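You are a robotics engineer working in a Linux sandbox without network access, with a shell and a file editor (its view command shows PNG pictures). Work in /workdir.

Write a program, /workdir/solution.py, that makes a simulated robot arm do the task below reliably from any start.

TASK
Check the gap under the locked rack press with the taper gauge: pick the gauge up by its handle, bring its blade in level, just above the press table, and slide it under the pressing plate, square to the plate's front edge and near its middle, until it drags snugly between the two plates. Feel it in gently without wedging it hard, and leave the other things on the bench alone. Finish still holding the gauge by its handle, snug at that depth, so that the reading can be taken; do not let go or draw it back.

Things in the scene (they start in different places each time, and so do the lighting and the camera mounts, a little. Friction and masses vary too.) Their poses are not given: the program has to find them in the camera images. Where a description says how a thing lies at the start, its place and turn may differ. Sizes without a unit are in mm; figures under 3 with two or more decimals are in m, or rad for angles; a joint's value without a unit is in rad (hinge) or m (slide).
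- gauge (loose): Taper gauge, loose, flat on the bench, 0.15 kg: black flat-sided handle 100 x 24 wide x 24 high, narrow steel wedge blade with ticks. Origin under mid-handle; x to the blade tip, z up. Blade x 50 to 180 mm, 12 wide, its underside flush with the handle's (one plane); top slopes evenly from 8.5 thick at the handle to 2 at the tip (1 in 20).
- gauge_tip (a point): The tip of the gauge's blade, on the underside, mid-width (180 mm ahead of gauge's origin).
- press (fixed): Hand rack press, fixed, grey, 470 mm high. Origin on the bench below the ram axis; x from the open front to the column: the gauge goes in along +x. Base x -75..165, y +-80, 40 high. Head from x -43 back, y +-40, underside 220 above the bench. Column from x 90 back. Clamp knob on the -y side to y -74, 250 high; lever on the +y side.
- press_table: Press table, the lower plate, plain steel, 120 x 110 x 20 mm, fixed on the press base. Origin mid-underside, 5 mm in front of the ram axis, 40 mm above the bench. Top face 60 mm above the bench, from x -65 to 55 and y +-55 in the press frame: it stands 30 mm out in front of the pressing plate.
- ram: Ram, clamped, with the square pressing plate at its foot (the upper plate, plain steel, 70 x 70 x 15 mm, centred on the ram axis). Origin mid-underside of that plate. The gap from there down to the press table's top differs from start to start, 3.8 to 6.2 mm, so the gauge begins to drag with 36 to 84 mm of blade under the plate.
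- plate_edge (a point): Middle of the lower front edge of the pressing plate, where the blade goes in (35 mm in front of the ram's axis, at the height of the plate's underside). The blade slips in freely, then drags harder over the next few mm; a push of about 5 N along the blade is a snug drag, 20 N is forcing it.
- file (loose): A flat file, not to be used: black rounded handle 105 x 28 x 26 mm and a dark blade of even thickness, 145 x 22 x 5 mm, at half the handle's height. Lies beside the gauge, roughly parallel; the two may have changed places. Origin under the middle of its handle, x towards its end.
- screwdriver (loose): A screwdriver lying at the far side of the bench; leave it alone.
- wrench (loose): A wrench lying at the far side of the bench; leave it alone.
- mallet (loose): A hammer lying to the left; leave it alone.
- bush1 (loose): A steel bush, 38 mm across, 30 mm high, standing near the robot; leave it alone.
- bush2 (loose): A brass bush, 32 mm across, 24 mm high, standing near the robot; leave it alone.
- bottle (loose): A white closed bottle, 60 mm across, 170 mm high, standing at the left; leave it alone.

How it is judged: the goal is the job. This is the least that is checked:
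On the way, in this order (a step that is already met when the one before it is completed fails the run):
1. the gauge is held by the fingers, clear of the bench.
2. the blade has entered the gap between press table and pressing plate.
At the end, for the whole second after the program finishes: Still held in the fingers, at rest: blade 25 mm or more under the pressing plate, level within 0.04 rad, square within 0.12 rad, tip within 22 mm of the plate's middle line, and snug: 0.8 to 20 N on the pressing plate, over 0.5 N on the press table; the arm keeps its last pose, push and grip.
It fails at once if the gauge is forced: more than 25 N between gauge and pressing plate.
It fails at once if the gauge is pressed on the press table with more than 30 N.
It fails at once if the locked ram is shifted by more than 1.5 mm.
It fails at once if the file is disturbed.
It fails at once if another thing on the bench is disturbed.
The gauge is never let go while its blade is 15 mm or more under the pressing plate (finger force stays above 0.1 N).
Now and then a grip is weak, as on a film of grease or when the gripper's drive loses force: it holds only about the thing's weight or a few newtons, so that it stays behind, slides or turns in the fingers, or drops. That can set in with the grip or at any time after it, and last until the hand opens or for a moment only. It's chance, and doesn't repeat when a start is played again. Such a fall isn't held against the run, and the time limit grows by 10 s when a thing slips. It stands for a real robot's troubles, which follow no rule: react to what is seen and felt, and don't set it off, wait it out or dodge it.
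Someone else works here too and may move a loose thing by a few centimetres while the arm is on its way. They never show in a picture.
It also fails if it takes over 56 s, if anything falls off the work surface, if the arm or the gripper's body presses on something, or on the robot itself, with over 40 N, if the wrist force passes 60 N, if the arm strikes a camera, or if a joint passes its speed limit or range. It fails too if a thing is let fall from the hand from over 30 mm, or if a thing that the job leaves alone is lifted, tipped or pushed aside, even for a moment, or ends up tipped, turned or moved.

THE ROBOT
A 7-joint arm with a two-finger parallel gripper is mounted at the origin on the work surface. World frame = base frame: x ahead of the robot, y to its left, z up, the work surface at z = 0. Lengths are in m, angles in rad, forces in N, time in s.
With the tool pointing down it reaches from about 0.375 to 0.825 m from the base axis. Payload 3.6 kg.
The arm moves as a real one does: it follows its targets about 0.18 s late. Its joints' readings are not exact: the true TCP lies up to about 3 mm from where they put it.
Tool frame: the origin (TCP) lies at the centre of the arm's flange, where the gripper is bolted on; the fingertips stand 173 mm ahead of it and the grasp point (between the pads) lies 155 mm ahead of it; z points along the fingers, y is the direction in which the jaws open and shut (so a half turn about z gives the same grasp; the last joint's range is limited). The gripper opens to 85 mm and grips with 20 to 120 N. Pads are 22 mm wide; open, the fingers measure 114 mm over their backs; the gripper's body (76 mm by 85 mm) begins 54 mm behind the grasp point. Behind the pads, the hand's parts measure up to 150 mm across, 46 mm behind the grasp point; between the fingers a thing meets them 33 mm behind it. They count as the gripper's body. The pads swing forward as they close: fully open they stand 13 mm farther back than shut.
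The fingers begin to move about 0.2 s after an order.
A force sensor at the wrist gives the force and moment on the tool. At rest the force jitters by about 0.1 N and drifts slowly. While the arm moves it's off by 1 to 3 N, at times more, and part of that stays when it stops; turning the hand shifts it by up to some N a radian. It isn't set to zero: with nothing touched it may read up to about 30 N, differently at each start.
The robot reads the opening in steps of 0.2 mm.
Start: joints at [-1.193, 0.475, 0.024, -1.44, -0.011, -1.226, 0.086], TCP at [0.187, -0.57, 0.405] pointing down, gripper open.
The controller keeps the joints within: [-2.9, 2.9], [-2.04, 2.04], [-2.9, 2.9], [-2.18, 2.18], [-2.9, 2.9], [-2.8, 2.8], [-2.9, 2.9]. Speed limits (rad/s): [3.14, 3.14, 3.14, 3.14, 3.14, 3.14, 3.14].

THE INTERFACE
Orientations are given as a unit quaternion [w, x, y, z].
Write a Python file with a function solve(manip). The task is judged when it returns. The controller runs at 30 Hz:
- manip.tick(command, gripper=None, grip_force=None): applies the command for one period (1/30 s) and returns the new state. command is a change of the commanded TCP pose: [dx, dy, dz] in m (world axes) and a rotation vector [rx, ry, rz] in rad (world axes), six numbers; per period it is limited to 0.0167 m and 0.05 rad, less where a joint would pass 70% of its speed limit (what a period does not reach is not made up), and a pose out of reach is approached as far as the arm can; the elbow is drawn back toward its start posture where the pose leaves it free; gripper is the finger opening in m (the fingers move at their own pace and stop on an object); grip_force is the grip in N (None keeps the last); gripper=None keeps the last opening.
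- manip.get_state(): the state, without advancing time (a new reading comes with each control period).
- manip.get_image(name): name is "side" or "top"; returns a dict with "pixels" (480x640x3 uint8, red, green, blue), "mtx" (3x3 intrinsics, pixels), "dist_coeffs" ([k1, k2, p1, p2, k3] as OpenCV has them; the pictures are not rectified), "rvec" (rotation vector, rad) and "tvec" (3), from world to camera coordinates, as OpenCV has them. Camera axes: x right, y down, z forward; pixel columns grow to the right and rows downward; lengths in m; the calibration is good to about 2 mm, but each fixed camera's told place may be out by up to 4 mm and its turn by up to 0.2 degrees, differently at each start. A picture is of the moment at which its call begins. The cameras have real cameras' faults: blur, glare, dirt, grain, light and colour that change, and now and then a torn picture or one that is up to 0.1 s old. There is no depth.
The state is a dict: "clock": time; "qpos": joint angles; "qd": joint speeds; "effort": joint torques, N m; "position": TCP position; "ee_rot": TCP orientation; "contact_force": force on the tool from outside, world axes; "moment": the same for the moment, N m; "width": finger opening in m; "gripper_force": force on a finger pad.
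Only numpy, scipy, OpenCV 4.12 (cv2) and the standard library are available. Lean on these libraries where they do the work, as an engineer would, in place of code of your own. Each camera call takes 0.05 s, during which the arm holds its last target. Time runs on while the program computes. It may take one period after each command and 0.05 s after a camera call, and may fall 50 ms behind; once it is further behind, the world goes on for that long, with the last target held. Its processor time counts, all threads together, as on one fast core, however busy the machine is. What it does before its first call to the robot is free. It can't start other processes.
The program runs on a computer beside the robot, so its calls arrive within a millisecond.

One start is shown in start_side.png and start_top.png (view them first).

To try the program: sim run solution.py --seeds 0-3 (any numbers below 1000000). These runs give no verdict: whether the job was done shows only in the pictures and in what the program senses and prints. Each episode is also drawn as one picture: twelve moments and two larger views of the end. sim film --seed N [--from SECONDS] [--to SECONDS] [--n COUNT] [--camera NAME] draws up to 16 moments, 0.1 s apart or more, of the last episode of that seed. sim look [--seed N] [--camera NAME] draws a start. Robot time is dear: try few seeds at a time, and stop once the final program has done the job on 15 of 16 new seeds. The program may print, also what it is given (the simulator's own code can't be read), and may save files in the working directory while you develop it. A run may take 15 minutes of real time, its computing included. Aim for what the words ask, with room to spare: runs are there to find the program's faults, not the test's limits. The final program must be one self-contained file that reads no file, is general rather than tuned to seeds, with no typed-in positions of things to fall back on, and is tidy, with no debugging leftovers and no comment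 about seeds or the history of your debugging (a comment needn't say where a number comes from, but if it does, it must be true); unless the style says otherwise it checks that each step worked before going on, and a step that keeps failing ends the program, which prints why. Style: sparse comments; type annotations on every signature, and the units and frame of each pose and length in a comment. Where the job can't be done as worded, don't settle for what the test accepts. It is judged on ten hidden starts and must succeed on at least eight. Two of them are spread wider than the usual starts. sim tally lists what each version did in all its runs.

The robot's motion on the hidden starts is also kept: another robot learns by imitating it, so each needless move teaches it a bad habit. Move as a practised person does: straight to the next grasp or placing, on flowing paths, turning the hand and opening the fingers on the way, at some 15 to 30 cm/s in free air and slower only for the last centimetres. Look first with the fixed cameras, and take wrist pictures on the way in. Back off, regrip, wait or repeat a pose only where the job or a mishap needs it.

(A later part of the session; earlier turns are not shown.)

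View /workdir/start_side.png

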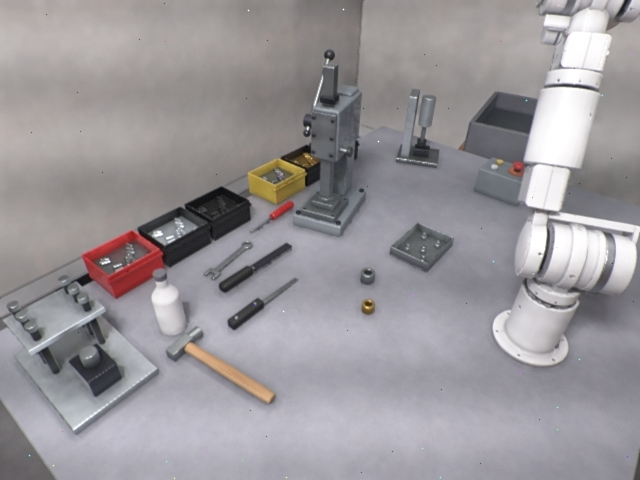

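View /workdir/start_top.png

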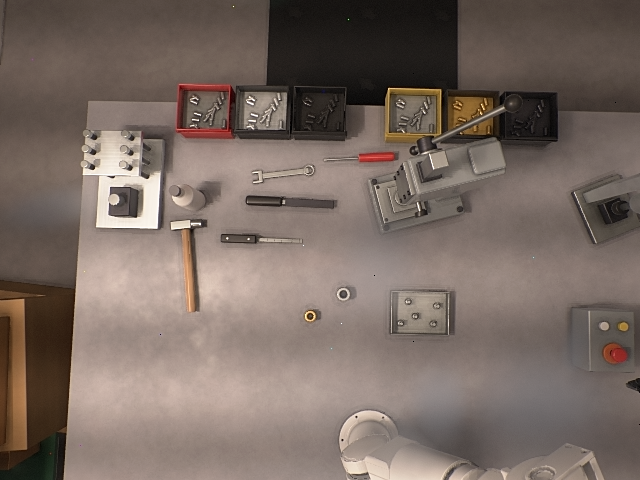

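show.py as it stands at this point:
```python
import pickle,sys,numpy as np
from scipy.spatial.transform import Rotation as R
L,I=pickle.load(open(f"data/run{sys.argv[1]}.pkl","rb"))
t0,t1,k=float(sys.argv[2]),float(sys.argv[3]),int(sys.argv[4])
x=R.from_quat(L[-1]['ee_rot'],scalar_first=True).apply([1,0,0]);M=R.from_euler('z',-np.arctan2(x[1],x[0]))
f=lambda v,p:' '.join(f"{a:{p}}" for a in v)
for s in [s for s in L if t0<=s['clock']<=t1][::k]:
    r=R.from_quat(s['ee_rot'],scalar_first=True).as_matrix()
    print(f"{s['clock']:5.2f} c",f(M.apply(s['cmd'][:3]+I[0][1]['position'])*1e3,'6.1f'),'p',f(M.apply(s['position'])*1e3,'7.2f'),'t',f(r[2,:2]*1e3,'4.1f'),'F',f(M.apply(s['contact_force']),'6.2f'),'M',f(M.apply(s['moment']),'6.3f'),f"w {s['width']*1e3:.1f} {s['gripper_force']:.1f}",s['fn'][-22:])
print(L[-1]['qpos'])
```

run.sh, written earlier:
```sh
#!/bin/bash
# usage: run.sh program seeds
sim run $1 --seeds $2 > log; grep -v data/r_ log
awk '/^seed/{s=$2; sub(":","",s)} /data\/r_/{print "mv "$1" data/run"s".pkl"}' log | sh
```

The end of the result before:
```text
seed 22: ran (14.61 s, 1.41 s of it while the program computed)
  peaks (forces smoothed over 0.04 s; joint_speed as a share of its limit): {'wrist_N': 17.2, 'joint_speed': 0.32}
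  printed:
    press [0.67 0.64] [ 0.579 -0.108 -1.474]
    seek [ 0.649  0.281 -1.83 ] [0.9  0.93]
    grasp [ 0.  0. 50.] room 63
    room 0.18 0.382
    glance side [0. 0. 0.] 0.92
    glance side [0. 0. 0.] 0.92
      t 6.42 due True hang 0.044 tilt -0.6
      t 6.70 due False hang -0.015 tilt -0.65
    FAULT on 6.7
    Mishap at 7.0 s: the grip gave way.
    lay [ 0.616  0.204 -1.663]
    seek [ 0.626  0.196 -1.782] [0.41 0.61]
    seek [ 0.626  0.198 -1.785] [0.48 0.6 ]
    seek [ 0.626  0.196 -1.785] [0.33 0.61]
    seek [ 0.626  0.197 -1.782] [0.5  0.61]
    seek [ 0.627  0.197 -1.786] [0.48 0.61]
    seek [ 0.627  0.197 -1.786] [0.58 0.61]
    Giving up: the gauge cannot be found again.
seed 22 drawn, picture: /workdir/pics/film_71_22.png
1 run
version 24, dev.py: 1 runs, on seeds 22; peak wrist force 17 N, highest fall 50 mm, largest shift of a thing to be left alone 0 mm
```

```bash
cd /workdir && python3 - <<'E'
import pickle
from work import *
L,I=pickle.load(open("data/run22.pkl","rb"))
T=[]
for n,st,im in [I[2],I[3],I[-8],I[-7],I[-2],I[-1]]:
    p=cv2.projectPoints(np.array([[0.615,0.14,0.0]]),np.array(im['rvec']),np.array(im['tvec']),np.array(im['mtx']),np.array(im['dist_coeffs']))[0].ravel().astype(int)
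    T.append(cv2.resize(im['pixels'][p[1]-50:p[1]+50,p[0]-70:p[0]+70],None,fx=5,fy=5,interpolation=cv2.INTER_CUBIC))
cv2.imwrite('a.png',np.vstack([np.hstack(T[i:i+2]) for i in (0,2,4)])[...,::-1])
E
python3 show.py 22 6.5 9 2
```

View /workdir/a.png

```text
 6.50 c -211.0  658.0  260.3 p -222.33  665.47  247.07 t -3.5  0.1 F   5.01  -3.01 -10.10 M -0.223  0.219 -0.178 w 22.6 66.5 ge_the_gap/carry/glide
 6.57 c -202.4  650.0  263.8 p -220.99  662.39  254.29 t -4.7 -0.9 F   4.84  -2.30 -10.91 M -0.174  0.244 -0.183 w 22.6 66.5 ge_the_gap/carry/glide
 6.63 c -191.5  640.0  265.9 p -216.40  657.54  258.46 t -3.5  2.0 F   5.27  -1.96 -11.16 M -0.163  0.263 -0.177 w 22.6 66.4 ge_the_gap/carry/glide
 6.70 c -178.4  628.3  266.9 p -208.99  651.12  262.13 t -2.4  3.7 F   4.53  -1.81 -11.10 M -0.204  0.245 -0.182 w 22.6 66.4 ge_the_gap/carry/glide
 6.82 c -164.9  616.6  266.9 p -192.74  636.98  266.77 t -0.3  6.8 F   5.96  -3.03 -10.58 M -0.278  0.174 -0.183 w 22.6 66.4 ge_the_gap/carry/glide
 6.88 c -152.2  606.2  266.5 p -183.60  629.55  267.68 t -1.5  5.7 F   5.60  -3.14 -11.78 M -0.277  0.196 -0.194 w 22.6 66.4 ge_the_gap/carry/glide
 6.95 c -140.3  597.0  265.9 p -173.92  620.94  268.15 t -3.0  3.7 F   5.00  -1.81 -11.27 M -0.281  0.205 -0.198 w 22.6 66.4 ge_the_gap/carry/glide
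 7.02 c -146.9  601.3  266.5 p -163.19  611.53  268.21 t -3.0  3.9 F   5.15  -2.13 -11.98 M -0.321  0.167 -0.205 w 24.0 1.1 start_afresh/halt
 7.08 c -153.7  605.9  267.0 p -152.03  604.34  268.62 t  0.7  9.0 F   7.00  -6.72 -11.63 M -0.601  0.047 -0.222 w 24.0 1.0 start_afresh/halt/hold
 7.15 c -153.7  605.9  267.0 p -144.52  605.11  269.21 t  6.3  4.9 F  10.53  -2.61  -9.05 M -0.281 -0.201 -0.212 w 24.0 0.0 start_afresh/halt/hold
 7.22 c -153.7  605.9  267.0 p -148.15  604.74  268.87 t -1.2  3.8 F   6.67  -2.74  -9.50 M -0.285  0.045 -0.204 w 24.0 0.0 start_afresh/halt/hold
 7.28 c -153.6  606.6  267.0 p -152.74  603.89  268.92 t -3.6  2.7 F   5.49  -2.94  -9.43 M -0.330  0.141 -0.210 w 24.0 0.0 _afresh/lay_down/glide
 7.35 c -153.3  609.7  266.0 p -156.64  603.22  269.37 t -3.7  1.9 F   6.00  -3.23 -10.04 M -0.333  0.116 -0.211 w 24.0 0.0 _afresh/lay_down/glide
 7.42 c -152.8  614.6  262.6 p -157.54  604.39  269.50 t -4.2  1.5 F   5.12  -3.03  -9.81 M -0.337  0.168 -0.208 w 24.0 0.0 _afresh/lay_down/glide
 7.48 c -152.2  620.0  255.9 p -155.96  607.14  268.20 t -2.1  3.0 F   5.77  -3.28  -9.59 M -0.326  0.112 -0.220 w 24.0 0.0 _afresh/lay_down/glide
 7.55 c -151.7  624.7  245.9 p -155.27  610.90  264.85 t -1.1  4.8 F   5.12  -3.54  -9.33 M -0.321  0.131 -0.217 w 24.0 0.0 _afresh/lay_down/glide
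 7.62 c -151.4  627.6  235.8 p -154.93  615.36  258.91 t -0.9  5.5 F   5.37  -3.20  -9.24 M -0.308  0.133 -0.214 w 24.0 0.0 _afresh/lay_down/glide
 7.68 c -151.2  629.3  227.0 p -153.72  620.14  250.67 t -2.2  4.1 F   5.64  -2.97  -9.40 M -0.310  0.145 -0.218 w 24.0 0.0 _afresh/lay_down/glide
 7.75 c -151.1  630.3  219.3 p -151.41  624.26  241.59 t -2.7  3.0 F   4.60  -2.69  -9.47 M -0.298  0.150 -0.202 w 24.0 0.0 _afresh/lay_down/glide
 7.82 c -151.0  630.9  213.1 p -148.70  627.14  232.71 t -2.3  4.1 F   4.80  -3.35  -9.19 M -0.291  0.145 -0.222 w 24.0 0.0 _afresh/lay_down/glide
 7.88 c -151.0  631.3  208.0 p -145.93  629.35  224.73 t -2.0  4.5 F   5.82  -2.63  -9.43 M -0.267  0.138 -0.197 w 24.0 0.0 _afresh/lay_down/glide
 7.95 c -151.0  631.4  203.9 p -145.19  630.39  217.94 t -0.6  4.7 F   5.93  -2.87  -9.49 M -0.267  0.094 -0.203 w 24.0 0.0 _afresh/lay_down/glide
 8.02 c -151.0  631.6  200.5 p -147.34  630.68  212.16 t -1.9  4.9 F   5.08  -2.97  -9.57 M -0.278  0.165 -0.197 w 24.0 0.0 _afresh/lay_down/glide
 8.08 c -150.9  631.6  197.8 p -149.35  630.75  207.58 t -2.1  4.6 F   5.10  -3.43  -9.44 M -0.277  0.159 -0.204 w 24.0 0.0 _afresh/lay_down/glide
 8.15 c -150.9  631.6  195.6 p -151.21  630.78  203.94 t -2.3  3.9 F   5.13  -2.91  -9.60 M -0.274  0.172 -0.206 w 24.0 0.0 _afresh/lay_down/glide
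 8.22 c -150.9  631.6  193.8 p -152.92  630.75  201.00 t -2.5  3.2 F   5.39  -2.77  -9.57 M -0.266  0.157 -0.197 w 24.0 0.0 _afresh/lay_down/glide
 8.28 c -150.9  631.6  192.9 p -154.48  630.67  198.60 t -2.7  2.7 F   5.48  -2.61  -9.40 M -0.273  0.159 -0.188 w 24.0 0.0 _afresh/lay_down/glide
 8.35 c -154.8  630.7  198.0 p -154.61  630.77  197.99 t -2.5  2.9 F   2.14  -4.83   6.93 M -0.443  0.732 -0.166 w 24.0 8.2 t_afresh/lay_down/halt
 8.42 c -154.8  630.7  198.0 p -154.82  630.66  197.97 t -1.7  2.3 F   4.53  -4.12   7.18 M -0.247  0.254 -0.199 w 24.0 8.5 esh/lay_down/halt/hold
 8.48 c -154.8  630.7  198.0 p -155.15  630.55  198.05 t -0.5  1.6 F   6.02  -3.23   1.77 M -0.124 -0.003 -0.222 w 24.0 6.0 esh/lay_down/halt/hold
 8.55 c -154.8  630.7  198.0 p -155.20  630.49  198.08 t -0.4  1.3 F   6.12  -3.22  -0.56 M -0.133 -0.014 -0.211 w 24.0 4.8 esh/lay_down/halt/hold
 8.62 c -154.8  630.7  198.0 p -154.88  630.53  198.10 t -2.1  1.6 F   4.67  -3.55  -0.78 M -0.228  0.221 -0.195 w 24.0 4.6 start_afresh/hold
 8.68 c -154.8  630.7  198.0 p -154.82  630.52  198.13 t -2.5  1.7 F   5.24  -3.19  -2.54 M -0.215  0.147 -0.205 w 24.0 3.7 start_afresh/hold
 8.75 c -154.8  630.7  198.0 p -154.85  630.46  198.16 t -2.5  1.5 F   5.46  -2.58  -4.88 M -0.072  0.107 -0.208 w 24.0 2.5 start_afresh/hold
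 8.82 c -154.8  630.7  198.0 p -155.40  629.27  197.87 t -0.3  7.1 F   5.51  -3.05 -10.26 M -0.271  0.138 -0.204 w 32.4 0.0 start_afresh/hold
 8.88 c -154.8  630.7  198.0 p -156.43  629.29  198.04 t -1.4  4.8 F   5.70  -2.92  -9.16 M -0.261  0.154 -0.195 w 42.2 0.0 start_afresh/hold
 8.95 c -154.8  630.7  200.0 p -157.28  629.12  198.06 t -2.1  4.1 F   4.54  -2.72  -9.26 M -0.271  0.201 -0.192 w 49.7 0.0 tart_afresh/move/glide
[ 0.37293602  0.09760386 -0.04106742 -1.97279593  0.0073058  -1.07460608
  1.81412999]
```

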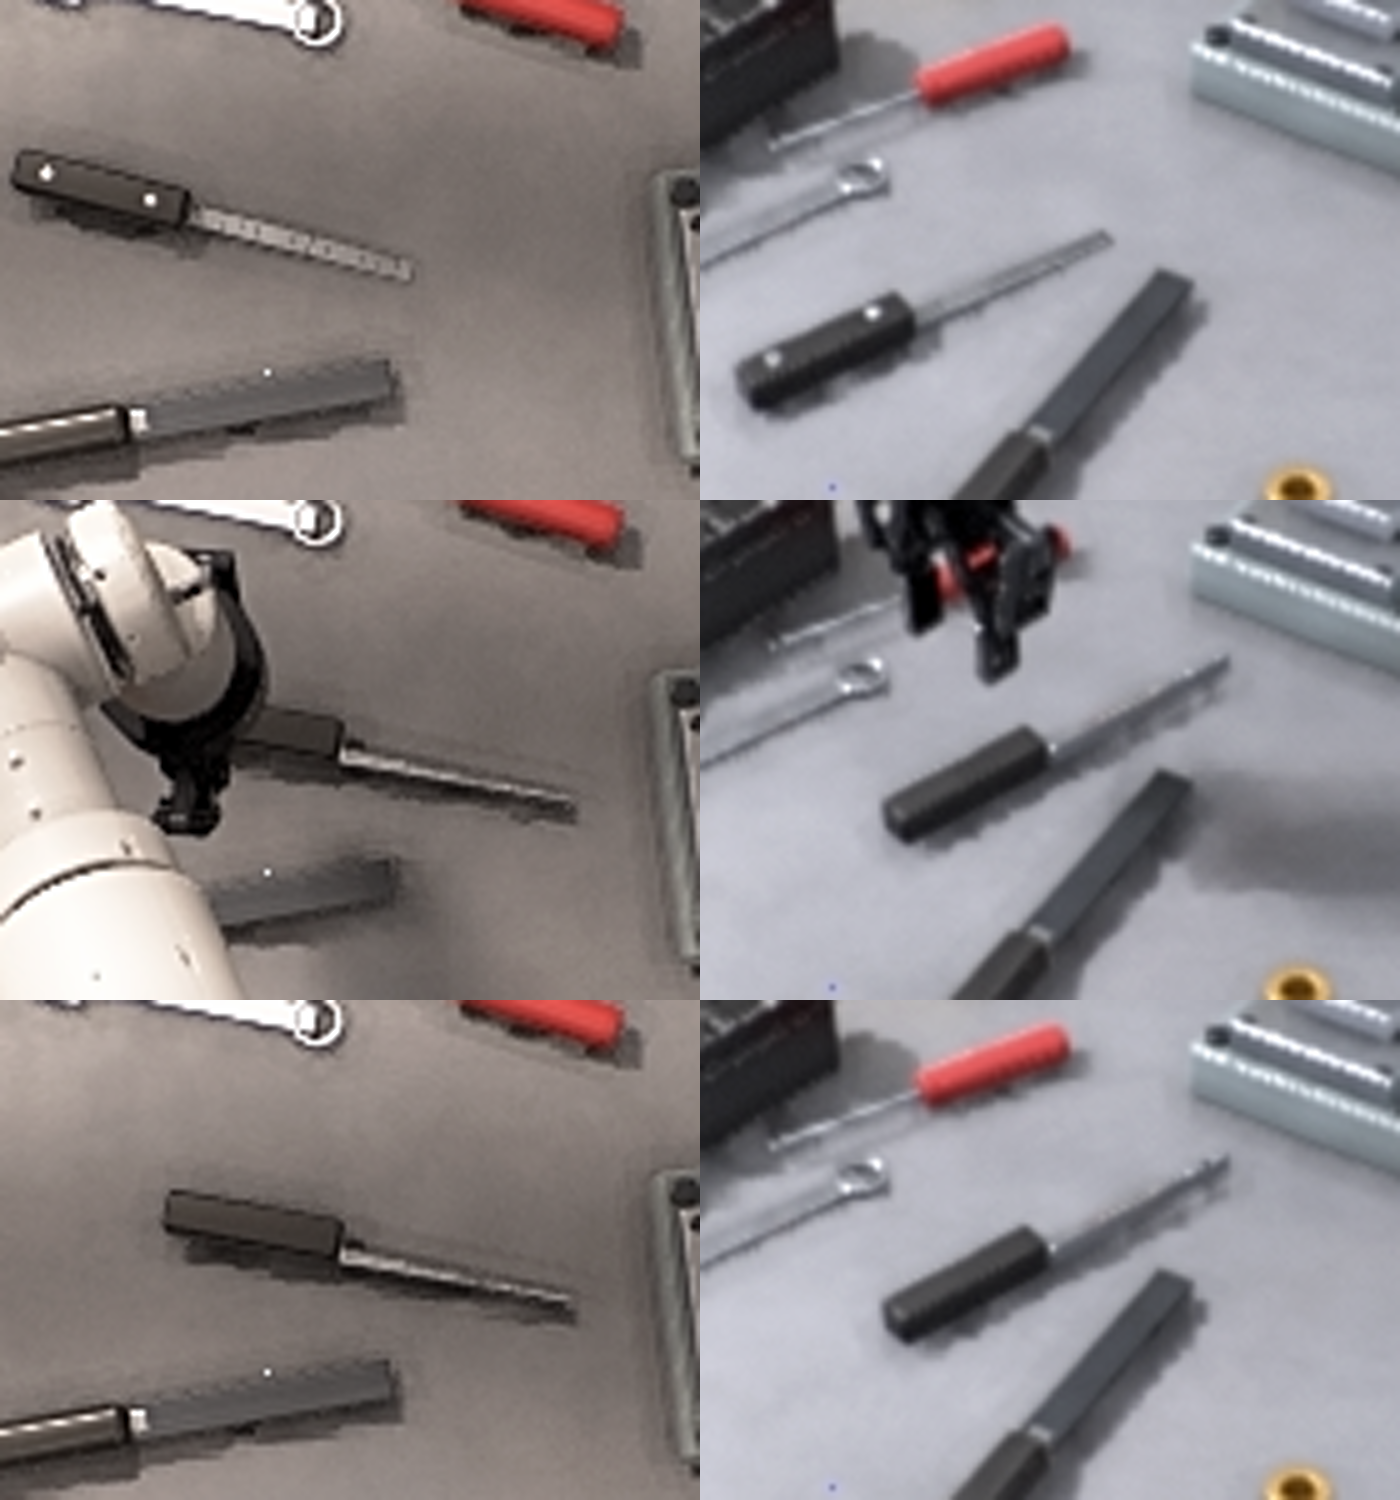

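```bash
cd /workdir && python3 - <<'E'
import pickle,io,contextlib,glob
from work import *
R=[]
for f in glob.glob("data/run*.pkl"):
    L,I=pickle.load(open(f,"rb"))
    if not L: continue
    class M:
        def get_image(s,n): return I[n=='side'][2]
    try:
        with contextlib.redirect_stdout(io.StringIO()): sc=Scene(M())
    except Exception: continue
    p=sc.in_press_frame(np.array(L[-1]['position']));R.append((round((p[0]+.215)*1e3),f,sc.press.round(2)))
print(sorted(R,key=lambda r:-r[0])[:5])
E
```

```text
[(84, 'data/run18.pkl', array([ 0.67, -0.05, -1.82])), (84, 'data/run18b.pkl', array([ 0.67, -0.05, -1.82])), (80, 'data/run6.pkl', array([ 0.56, -0.25, -1.63])), (77, 'data/run9.pkl', array([ 0.66, -0.17, -1.4 ])), (76, 'data/run8.pkl', array([ 0.55, -0.08, -1.39]))]
```

```bash
cd /workdir && cat work.py logtail.py > dev.py; echo "Scene.plan_grasp=lambda s:(0.02,0.0,0.05)" >> dev.py; echo "FAULT=('carry',22,3,0.0240);HIDE=False" >> dev.py; ./run.sh dev.py 18; sim tally | tail -1
```

```text
seed 18: ran (22.62 s, 0.42 s of it while the program computed)
  peaks (forces smoothed over 0.04 s; joint_speed as a share of its limit): {'wrist_N': 7.69, 'joint_speed': 0.25}; upsets: ['gauge was moved 35 mm at 4.0 s']
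  printed:
    press [0.63 0.55] [ 0.668 -0.049 -1.812]
    seek [ 0.574  0.32  -1.381] [0.93 0.88]
    room 0.246 0.39
    glance side [30. 17. -8.] 0.79
    glance side [ 0.  0. -8.] 0.77
      t 6.67 due True hang 0.001 tilt -0.16
    FAULT on 6.85
    Mishap at 7.1 s: the grip gave way.
    lay [ 0.577  0.269 -1.302]
    seek [ 0.57   0.288 -1.295] [0.69 0.85]
    glance side [0. 0. 0.] 0.85
      t 13.45 due True hang 0.014 tilt -0.08
      t 13.93 due True hang 0.009 tilt -0.33
    touch -0.17
    Snug at about 82 mm, pushing 5.0 N.
    lift -2.1
seed 18 drawn, picture: /workdir/pics/film_72_18.png
1 run
version 25, dev.py: 1 runs, on seeds 18; peak wrist force 8 N, highest fall 0 mm, largest shift of a thing to be left alone 0 mm
```

View /workdir/pics/film_72_18.png

```bash
cd /workdir && python3 show.py 18 19.3 22.6 3
```

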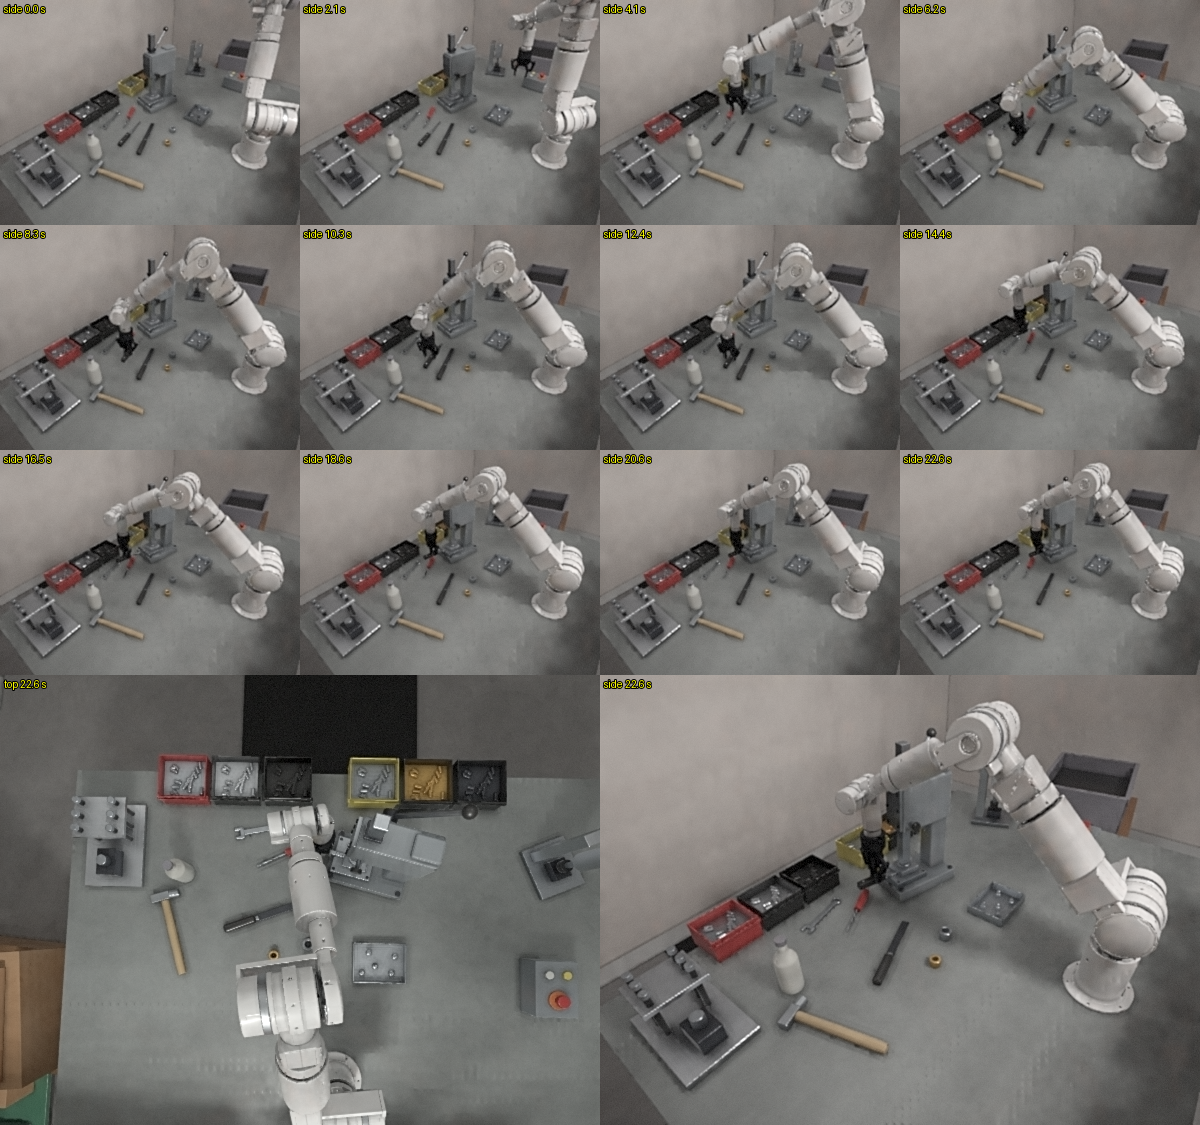

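```text
19.32 c -255.5  657.1  238.9 p -258.45  656.12  239.33 t -1.4  4.6 F   5.41  -0.95  -1.37 M  0.011  0.007 -0.133 w 22.6 66.6 e_gap/slide_in/advance
19.42 c -253.7  657.1  238.9 p -256.58  656.15  239.33 t -1.4  4.6 F   5.34  -1.46  -1.36 M  0.008  0.010 -0.121 w 22.6 66.6 e_gap/slide_in/advance
19.52 c -251.9  657.1  238.9 p -254.76  656.16  239.33 t -1.4  4.6 F   5.16  -0.99  -1.69 M  0.012  0.005 -0.116 w 22.6 66.6 e_gap/slide_in/advance
19.62 c -250.1  657.1  238.9 p -252.96  656.16  239.32 t -1.4  4.6 F   5.70  -1.53  -1.56 M -0.004  0.006 -0.117 w 22.6 66.6 e_gap/slide_in/advance
19.72 c -248.3  657.1  238.9 p -251.17  656.15  239.32 t -1.4  4.6 F   5.23  -1.25  -1.21 M  0.009  0.004 -0.114 w 22.6 66.6 e_gap/slide_in/advance
19.82 c -246.5  657.1  238.9 p -249.38  656.15  239.31 t -1.4  4.6 F   5.07  -1.71  -1.29 M  0.004  0.016 -0.098 w 22.6 66.6 e_gap/slide_in/advance
19.92 c -244.7  657.1  238.9 p -247.59  656.15  239.30 t -1.4  4.6 F   5.60  -1.29  -1.12 M  0.019  0.000 -0.120 w 22.6 66.6 e_gap/slide_in/advance
20.02 c -242.9  657.1  238.9 p -245.80  656.15  239.30 t -1.4  4.6 F   4.79  -1.37  -1.24 M  0.014  0.005 -0.106 w 22.6 66.6 e_gap/slide_in/advance
20.12 c -241.1  657.1  238.9 p -244.01  656.15  239.30 t -1.4  4.6 F   5.30  -1.28  -1.15 M  0.024  0.012 -0.117 w 22.6 66.6 e_gap/slide_in/advance
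20.22 c -239.3  657.1  238.9 p -242.26  656.14  239.27 t -1.4  4.5 F   5.45  -1.41  -1.52 M  0.003  0.047 -0.117 w 22.6 66.6 e_gap/slide_in/advance
20.32 c -237.5  657.1  238.9 p -240.57  656.10  239.24 t -1.4  4.6 F   5.21  -0.94  -1.91 M  0.004  0.101 -0.120 w 22.6 66.6 e_gap/slide_in/advance
20.42 c -235.7  657.1  238.9 p -239.14  655.97  239.22 t -1.4  4.6 F   4.58  -1.11  -1.69 M  0.020  0.153 -0.118 w 22.6 66.6 e_gap/slide_in/advance
20.52 c -233.9  657.1  238.9 p -238.18  655.68  239.20 t -1.4  4.6 F   4.23  -1.38  -1.86 M  0.030  0.179 -0.097 w 22.6 66.5 e_gap/slide_in/advance
20.62 c -232.2  657.1  238.8 p -237.82  655.19  239.20 t -1.4  4.5 F   4.84  -1.30  -2.17 M  0.101  0.137 -0.067 w 22.6 66.5 e_gap/slide_in/advance
20.72 c -230.5  657.1  238.8 p -235.52  655.38  239.16 t -1.4  4.6 F   4.28  -1.29  -2.42 M  0.002  0.265 -0.115 w 22.6 66.5 e_gap/slide_in/advance
20.82 c -229.8  657.1  238.8 p -233.33  655.63  239.08 t -1.8  4.4 F   1.94  -0.86  -3.18 M -0.006  0.676 -0.127 w 22.6 66.4 e_gap/slide_in/advance
20.92 c -231.7  657.1  238.7 p -232.32  655.72  239.06 t -2.5  4.3 F   0.14  -1.11  -3.67 M -0.013  1.001 -0.114 w 22.6 66.3 e_gap/slide_in/advance
21.02 c -231.7  657.1  238.7 p -232.32  655.72  239.05 t -2.5  4.3 F   0.21  -1.21  -3.69 M -0.003  0.967 -0.119 w 22.6 66.3 _the_gap/slide_in/hold
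21.12 c -231.7  657.1  238.7 p -232.32  655.72  239.05 t -2.5  4.3 F   0.72  -1.12  -3.59 M  0.000  0.875 -0.120 w 22.6 66.3 _the_gap/slide_in/hold
21.22 c -231.7  657.1  238.7 p -232.29  655.75  239.05 t -2.6  4.3 F   0.53  -1.31  -3.93 M  0.016  0.936 -0.071 w 22.6 66.4 _the_gap/slide_in/hold
21.32 c -231.7  657.1  238.7 p -232.17  655.81  239.04 t -2.8  4.3 F  -0.13  -1.00  -3.42 M  0.063  0.982 -0.068 w 22.6 66.4 _the_gap/slide_in/hold
[ 0.12105889  0.79951255  0.06328004 -1.31212886 -0.04779566 -1.0343089
  2.00983762]
```

```bash
cd /workdir && grep -v '#DBG' work.py > solution.py && python3 - <<'E'
import ast,re
src=open('solution.py').read();t=ast.parse(src)
for n in ast.walk(t):
    if isinstance(n,ast.FunctionDef):
        if n.returns is None or any(a.annotation is None and a.arg!='self' for a in n.args.args): print('unannotated',n.name)
names={n.id for n in ast.walk(t) if isinstance(n,ast.Name)}|{n.name for n in ast.walk(t) if isinstance(n,(ast.FunctionDef,ast.ClassDef))}|{a.asname or a.name for n in ast.walk(t) if isinstance(n,(ast.Import,ast.ImportFrom)) for a in n.names}
import builtins
print([n for n in names if len(re.findall(r'\b'+n+r'\b',src))<2 and not hasattr(builtins,n)])
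print(max(map(len,src.splitlines())),len(src.splitlines()))
E
grep -n "print\|open(\|seed" solution.py; sim run solution.py --seeds 400-407; sim tally | tail -1
```

```text
['annotations', 'solve']
112 863
845:    print(f"Snug at about {blade_depth(arm, scene) * 1000:.0f} mm, pushing {arm.load(free, 5)[0]:.1f} N.")
859:                print(f"Mishap at {arm.state['clock']:.1f} s: {mishap}.")
863:        print(f"Giving up: {failure}.")
seed 400: ran (14.01 s, 0.28 s of it while the program computed)
  peaks (forces smoothed over 0.04 s; joint_speed as a share of its limit): {'wrist_N': 6.67, 'joint_speed': 0.26}
  printed:
    Snug at about 55 mm, pushing 5.6 N.
seed 401: ran (53.74 s, 1.56 s of it while the program computed)
  peaks (forces smoothed over 0.04 s; joint_speed as a share of its limit): {'wrist_N': 17.29, 'joint_speed': 0.37}; upsets: ['gauge was moved 19 mm at 4.6 s']
  printed:
    Mishap at 4.7 s: the gauge is no longer where it was seen.
    Mishap at 18.3 s: the tip does not bear on the press table.
    Mishap at 37.9 s: the tip does not bear on the press table.
    Snug at about 78 mm, pushing 5.3 N.
seed 402: ran (16.2 s, 0.3 s of it while the program computed)
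  peaks (forces smoothed over 0.04 s; joint_speed as a share of its limit): {'wrist_N': 6.4, 'joint_speed': 0.3}; upsets: ['gauge was moved 20 mm at 3.8 s']
  printed:
    Snug at about 76 mm, pushing 5.9 N.
seed 403: ran (14.44 s, 0.28 s of it while the program computed)
  peaks (forces smoothed over 0.04 s; joint_speed as a share of its limit): {'wrist_N': 5.87, 'joint_speed': 0.37}; upsets: ['gauge was moved 28 mm at 3.8 s']
  printed:
    Snug at about 65 mm, pushing 6.2 N.
seed 404: ran (12.61 s, 0.31 s of it while the program computed)
  peaks (forces smoothed over 0.04 s; joint_speed as a share of its limit): {'wrist_N': 6.93, 'joint_speed': 0.35}; upsets: ['gauge was moved 27 mm at 3.8 s']
  printed:
    Snug at about 40 mm, pushing 6.4 N.
seed 405: ran (13.2 s, 0.27 s of it while the program computed)
  peaks (forces smoothed over 0.04 s; joint_speed as a share of its limit): {'wrist_N': 5.93, 'joint_speed': 0.33}
  printed:
    Snug at about 47 mm, pushing 5.9 N.
seed 406: ran (17.97 s, 0.27 s of it while the program computed)
  peaks (forces smoothed over 0.04 s; joint_speed as a share of its limit): {'wrist_N': 5.92, 'joint_speed': 0.3}
  printed:
    Mishap at 5.9 s: the grip gave way.
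    Snug at about 84 mm, pushing 5.9 N.
seed 407: ran (13.18 s, 0.25 s of it while the program computed)
  peaks (forces smoothed over 0.04 s; joint_speed as a share of its limit): {'wrist_N': 7.05, 'joint_speed': 0.28}
  printed:
    Snug at about 41 mm, pushing 6.5 N.
seed 400 drawn, picture: /workdir/pics/film_80_400.png
seed 401 drawn, picture: /workdir/pics/film_80_401.png
seed 402 drawn, picture: /workdir/pics/film_80_402.png
seed 403 drawn, picture: /workdir/pics/film_80_403.png
seed 404 drawn, picture: /workdir/pics/film_80_404.png
seed 405 drawn, picture: /workdir/pics/film_80_405.png
seed 406 drawn, picture: /workdir/pics/film_80_406.png
seed 407 drawn, picture: /workdir/pics/film_80_407.png
8 run
version 26, solution.py as it stands: 8 runs, on seeds 400-407; peak wrist force 17 N, highest fall 5 mm, largest shift of a thing to be left alone 116 mm
```

View /workdir/pics/film_80_401.png

```bash
cd /workdir && cat work.py logtail.py > dev.py; echo "ATTEMPTS=2" >> dev.py; ./run.sh dev.py 401; sim tally | tail -1; cat shots.py
```

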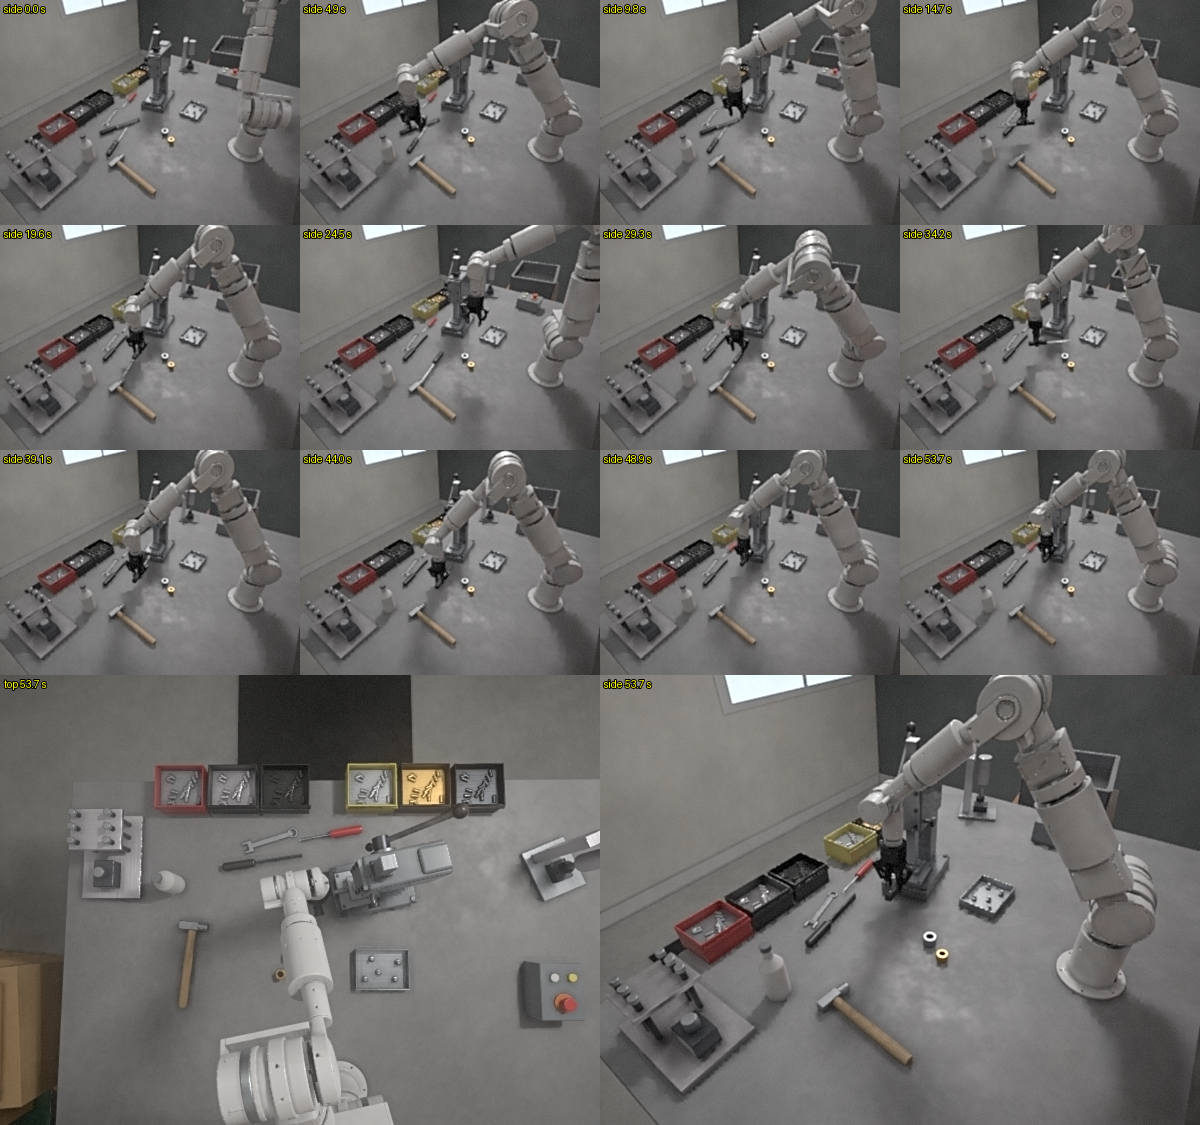

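```text
seed 401: ran (13.37 s, 0.85 s of it while the program computed)
  peaks (forces smoothed over 0.04 s; joint_speed as a share of its limit): {'wrist_N': 7.78, 'joint_speed': 0.24}; upsets: ['gauge was moved 19 mm at 4.6 s']
  printed:
    press [0.54 0.4 ] [ 0.598 -0.061 -1.384]
    press [0.53 0.39] [ 0.598 -0.061 -1.384]
    press [0.54 0.39] [ 0.597 -0.062 -1.396]
    press [0.53 0.4 ] [ 0.598 -0.061 -1.384]
    seek [ 0.56   0.398 -1.284] [0.86 0.9 ]
    grasp [ 0.  0. 50.] room 27
    room 0.192 0.375
    glance side [  5.   3. -32.] 0.5
    glance top [5. 8. 0.] 0.29
    glance side [  5.   4. -32.] 0.5
    Mishap at 4.7 s: the gauge is no longer where it was seen.
    seek [ 0.572  0.383 -1.321] [0.49 0.44]
    seek [ 0.565  0.401 -1.313] [0.36 0.51]
    seek [ 0.565  0.402 -1.314] [0.35 0.5 ]
    seek [0.571 0.382 1.855] [0.69 0.69]
    grasp [ 0.  0. 50.] room 42
    glance side [-1.  0. 32.] 0.7
    glance side [  0.   1. -40.] 0.72
    Mishap at 11.8 s: the grip gave way.
    Giving up: 2 attempts went wrong.
seed 401 drawn, picture: /workdir/pics/film_81_401.png
1 run
version 27, dev.py: 1 runs, on seeds 401; peak wrist force 8 N, highest fall 0 mm, largest shift of a thing to be left alone 0 mm
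import pickle,sys,numpy as np,cv2
L,I=pickle.load(open(f"data/run{sys.argv[1]}.pkl","rb"))
T=[]
for n,s,im in I[int(sys.argv[2]):][:12]:
    a=cv2.resize(im['pixels'][130:350,200:480],None,fx=2.2,fy=2.2,interpolation=cv2.INTER_CUBIC);cv2.putText(a,f"{s['clock']:.2f}",(5,20),0,.7,(255,255,0),2);T.append(a)
while len(T)%3:T.append(a*0)
cv2.imwrite('a.png',np.vstack([np.hstack(T[i:i+3]) for i in range(0,len(T),3)])[...,::-1])
```

```bash
cd /workdir && python3 - <<'E'
import pickle
from work import *
L,I=pickle.load(open("data/run401.pkl","rb"))
print([(i,n,round(s['clock'],2)) for i,(n,s,_) in enumerate(I)])
T=[]
for i in [8,9,10,11,12,13,14,19,20]:
    n,st,im=I[i]
    p=cv2.projectPoints(np.array([[0.585,0.33,0.0]]),np.array(im['rvec']),np.array(im['tvec']),np.array(im['mtx']),np.array(im['dist_coeffs']))[0].ravel().astype(int)
    a=cv2.resize(im['pixels'][p[1]-50:p[1]+50,p[0]-60:p[0]+60],None,fx=5,fy=5,interpolation=cv2.INTER_CUBIC);cv2.putText(a,f"{i} {st['clock']:.2f}",(5,20),0,.7,(255,255,0),2);T.append(a)
cv2.imwrite('a.png',np.vstack([np.hstack(T[i:i+3]) for i in (0,3,6)])[...,::-1])
E
```

View /workdir/a.png

```text
[(0, 'top', 0.0), (1, 'side', 0.05), (2, 'top', 0.1), (3, 'side', 0.15), (4, 'top', 0.2), (5, 'side', 0.25), (6, 'top', 0.3), (7, 'side', 0.35), (8, 'top', 0.4), (9, 'side', 0.45), (10, 'side', 4.68), (11, 'top', 4.73), (12, 'side', 4.78), (13, 'top', 5.87), (14, 'side', 5.92), (15, 'top', 6.1), (16, 'side', 6.15), (17, 'top', 6.33), (18, 'side', 6.38), (19, 'top', 8.35), (20, 'side', 8.4), (21, 'side', 10.03), (22, 'side', 10.32)]
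```

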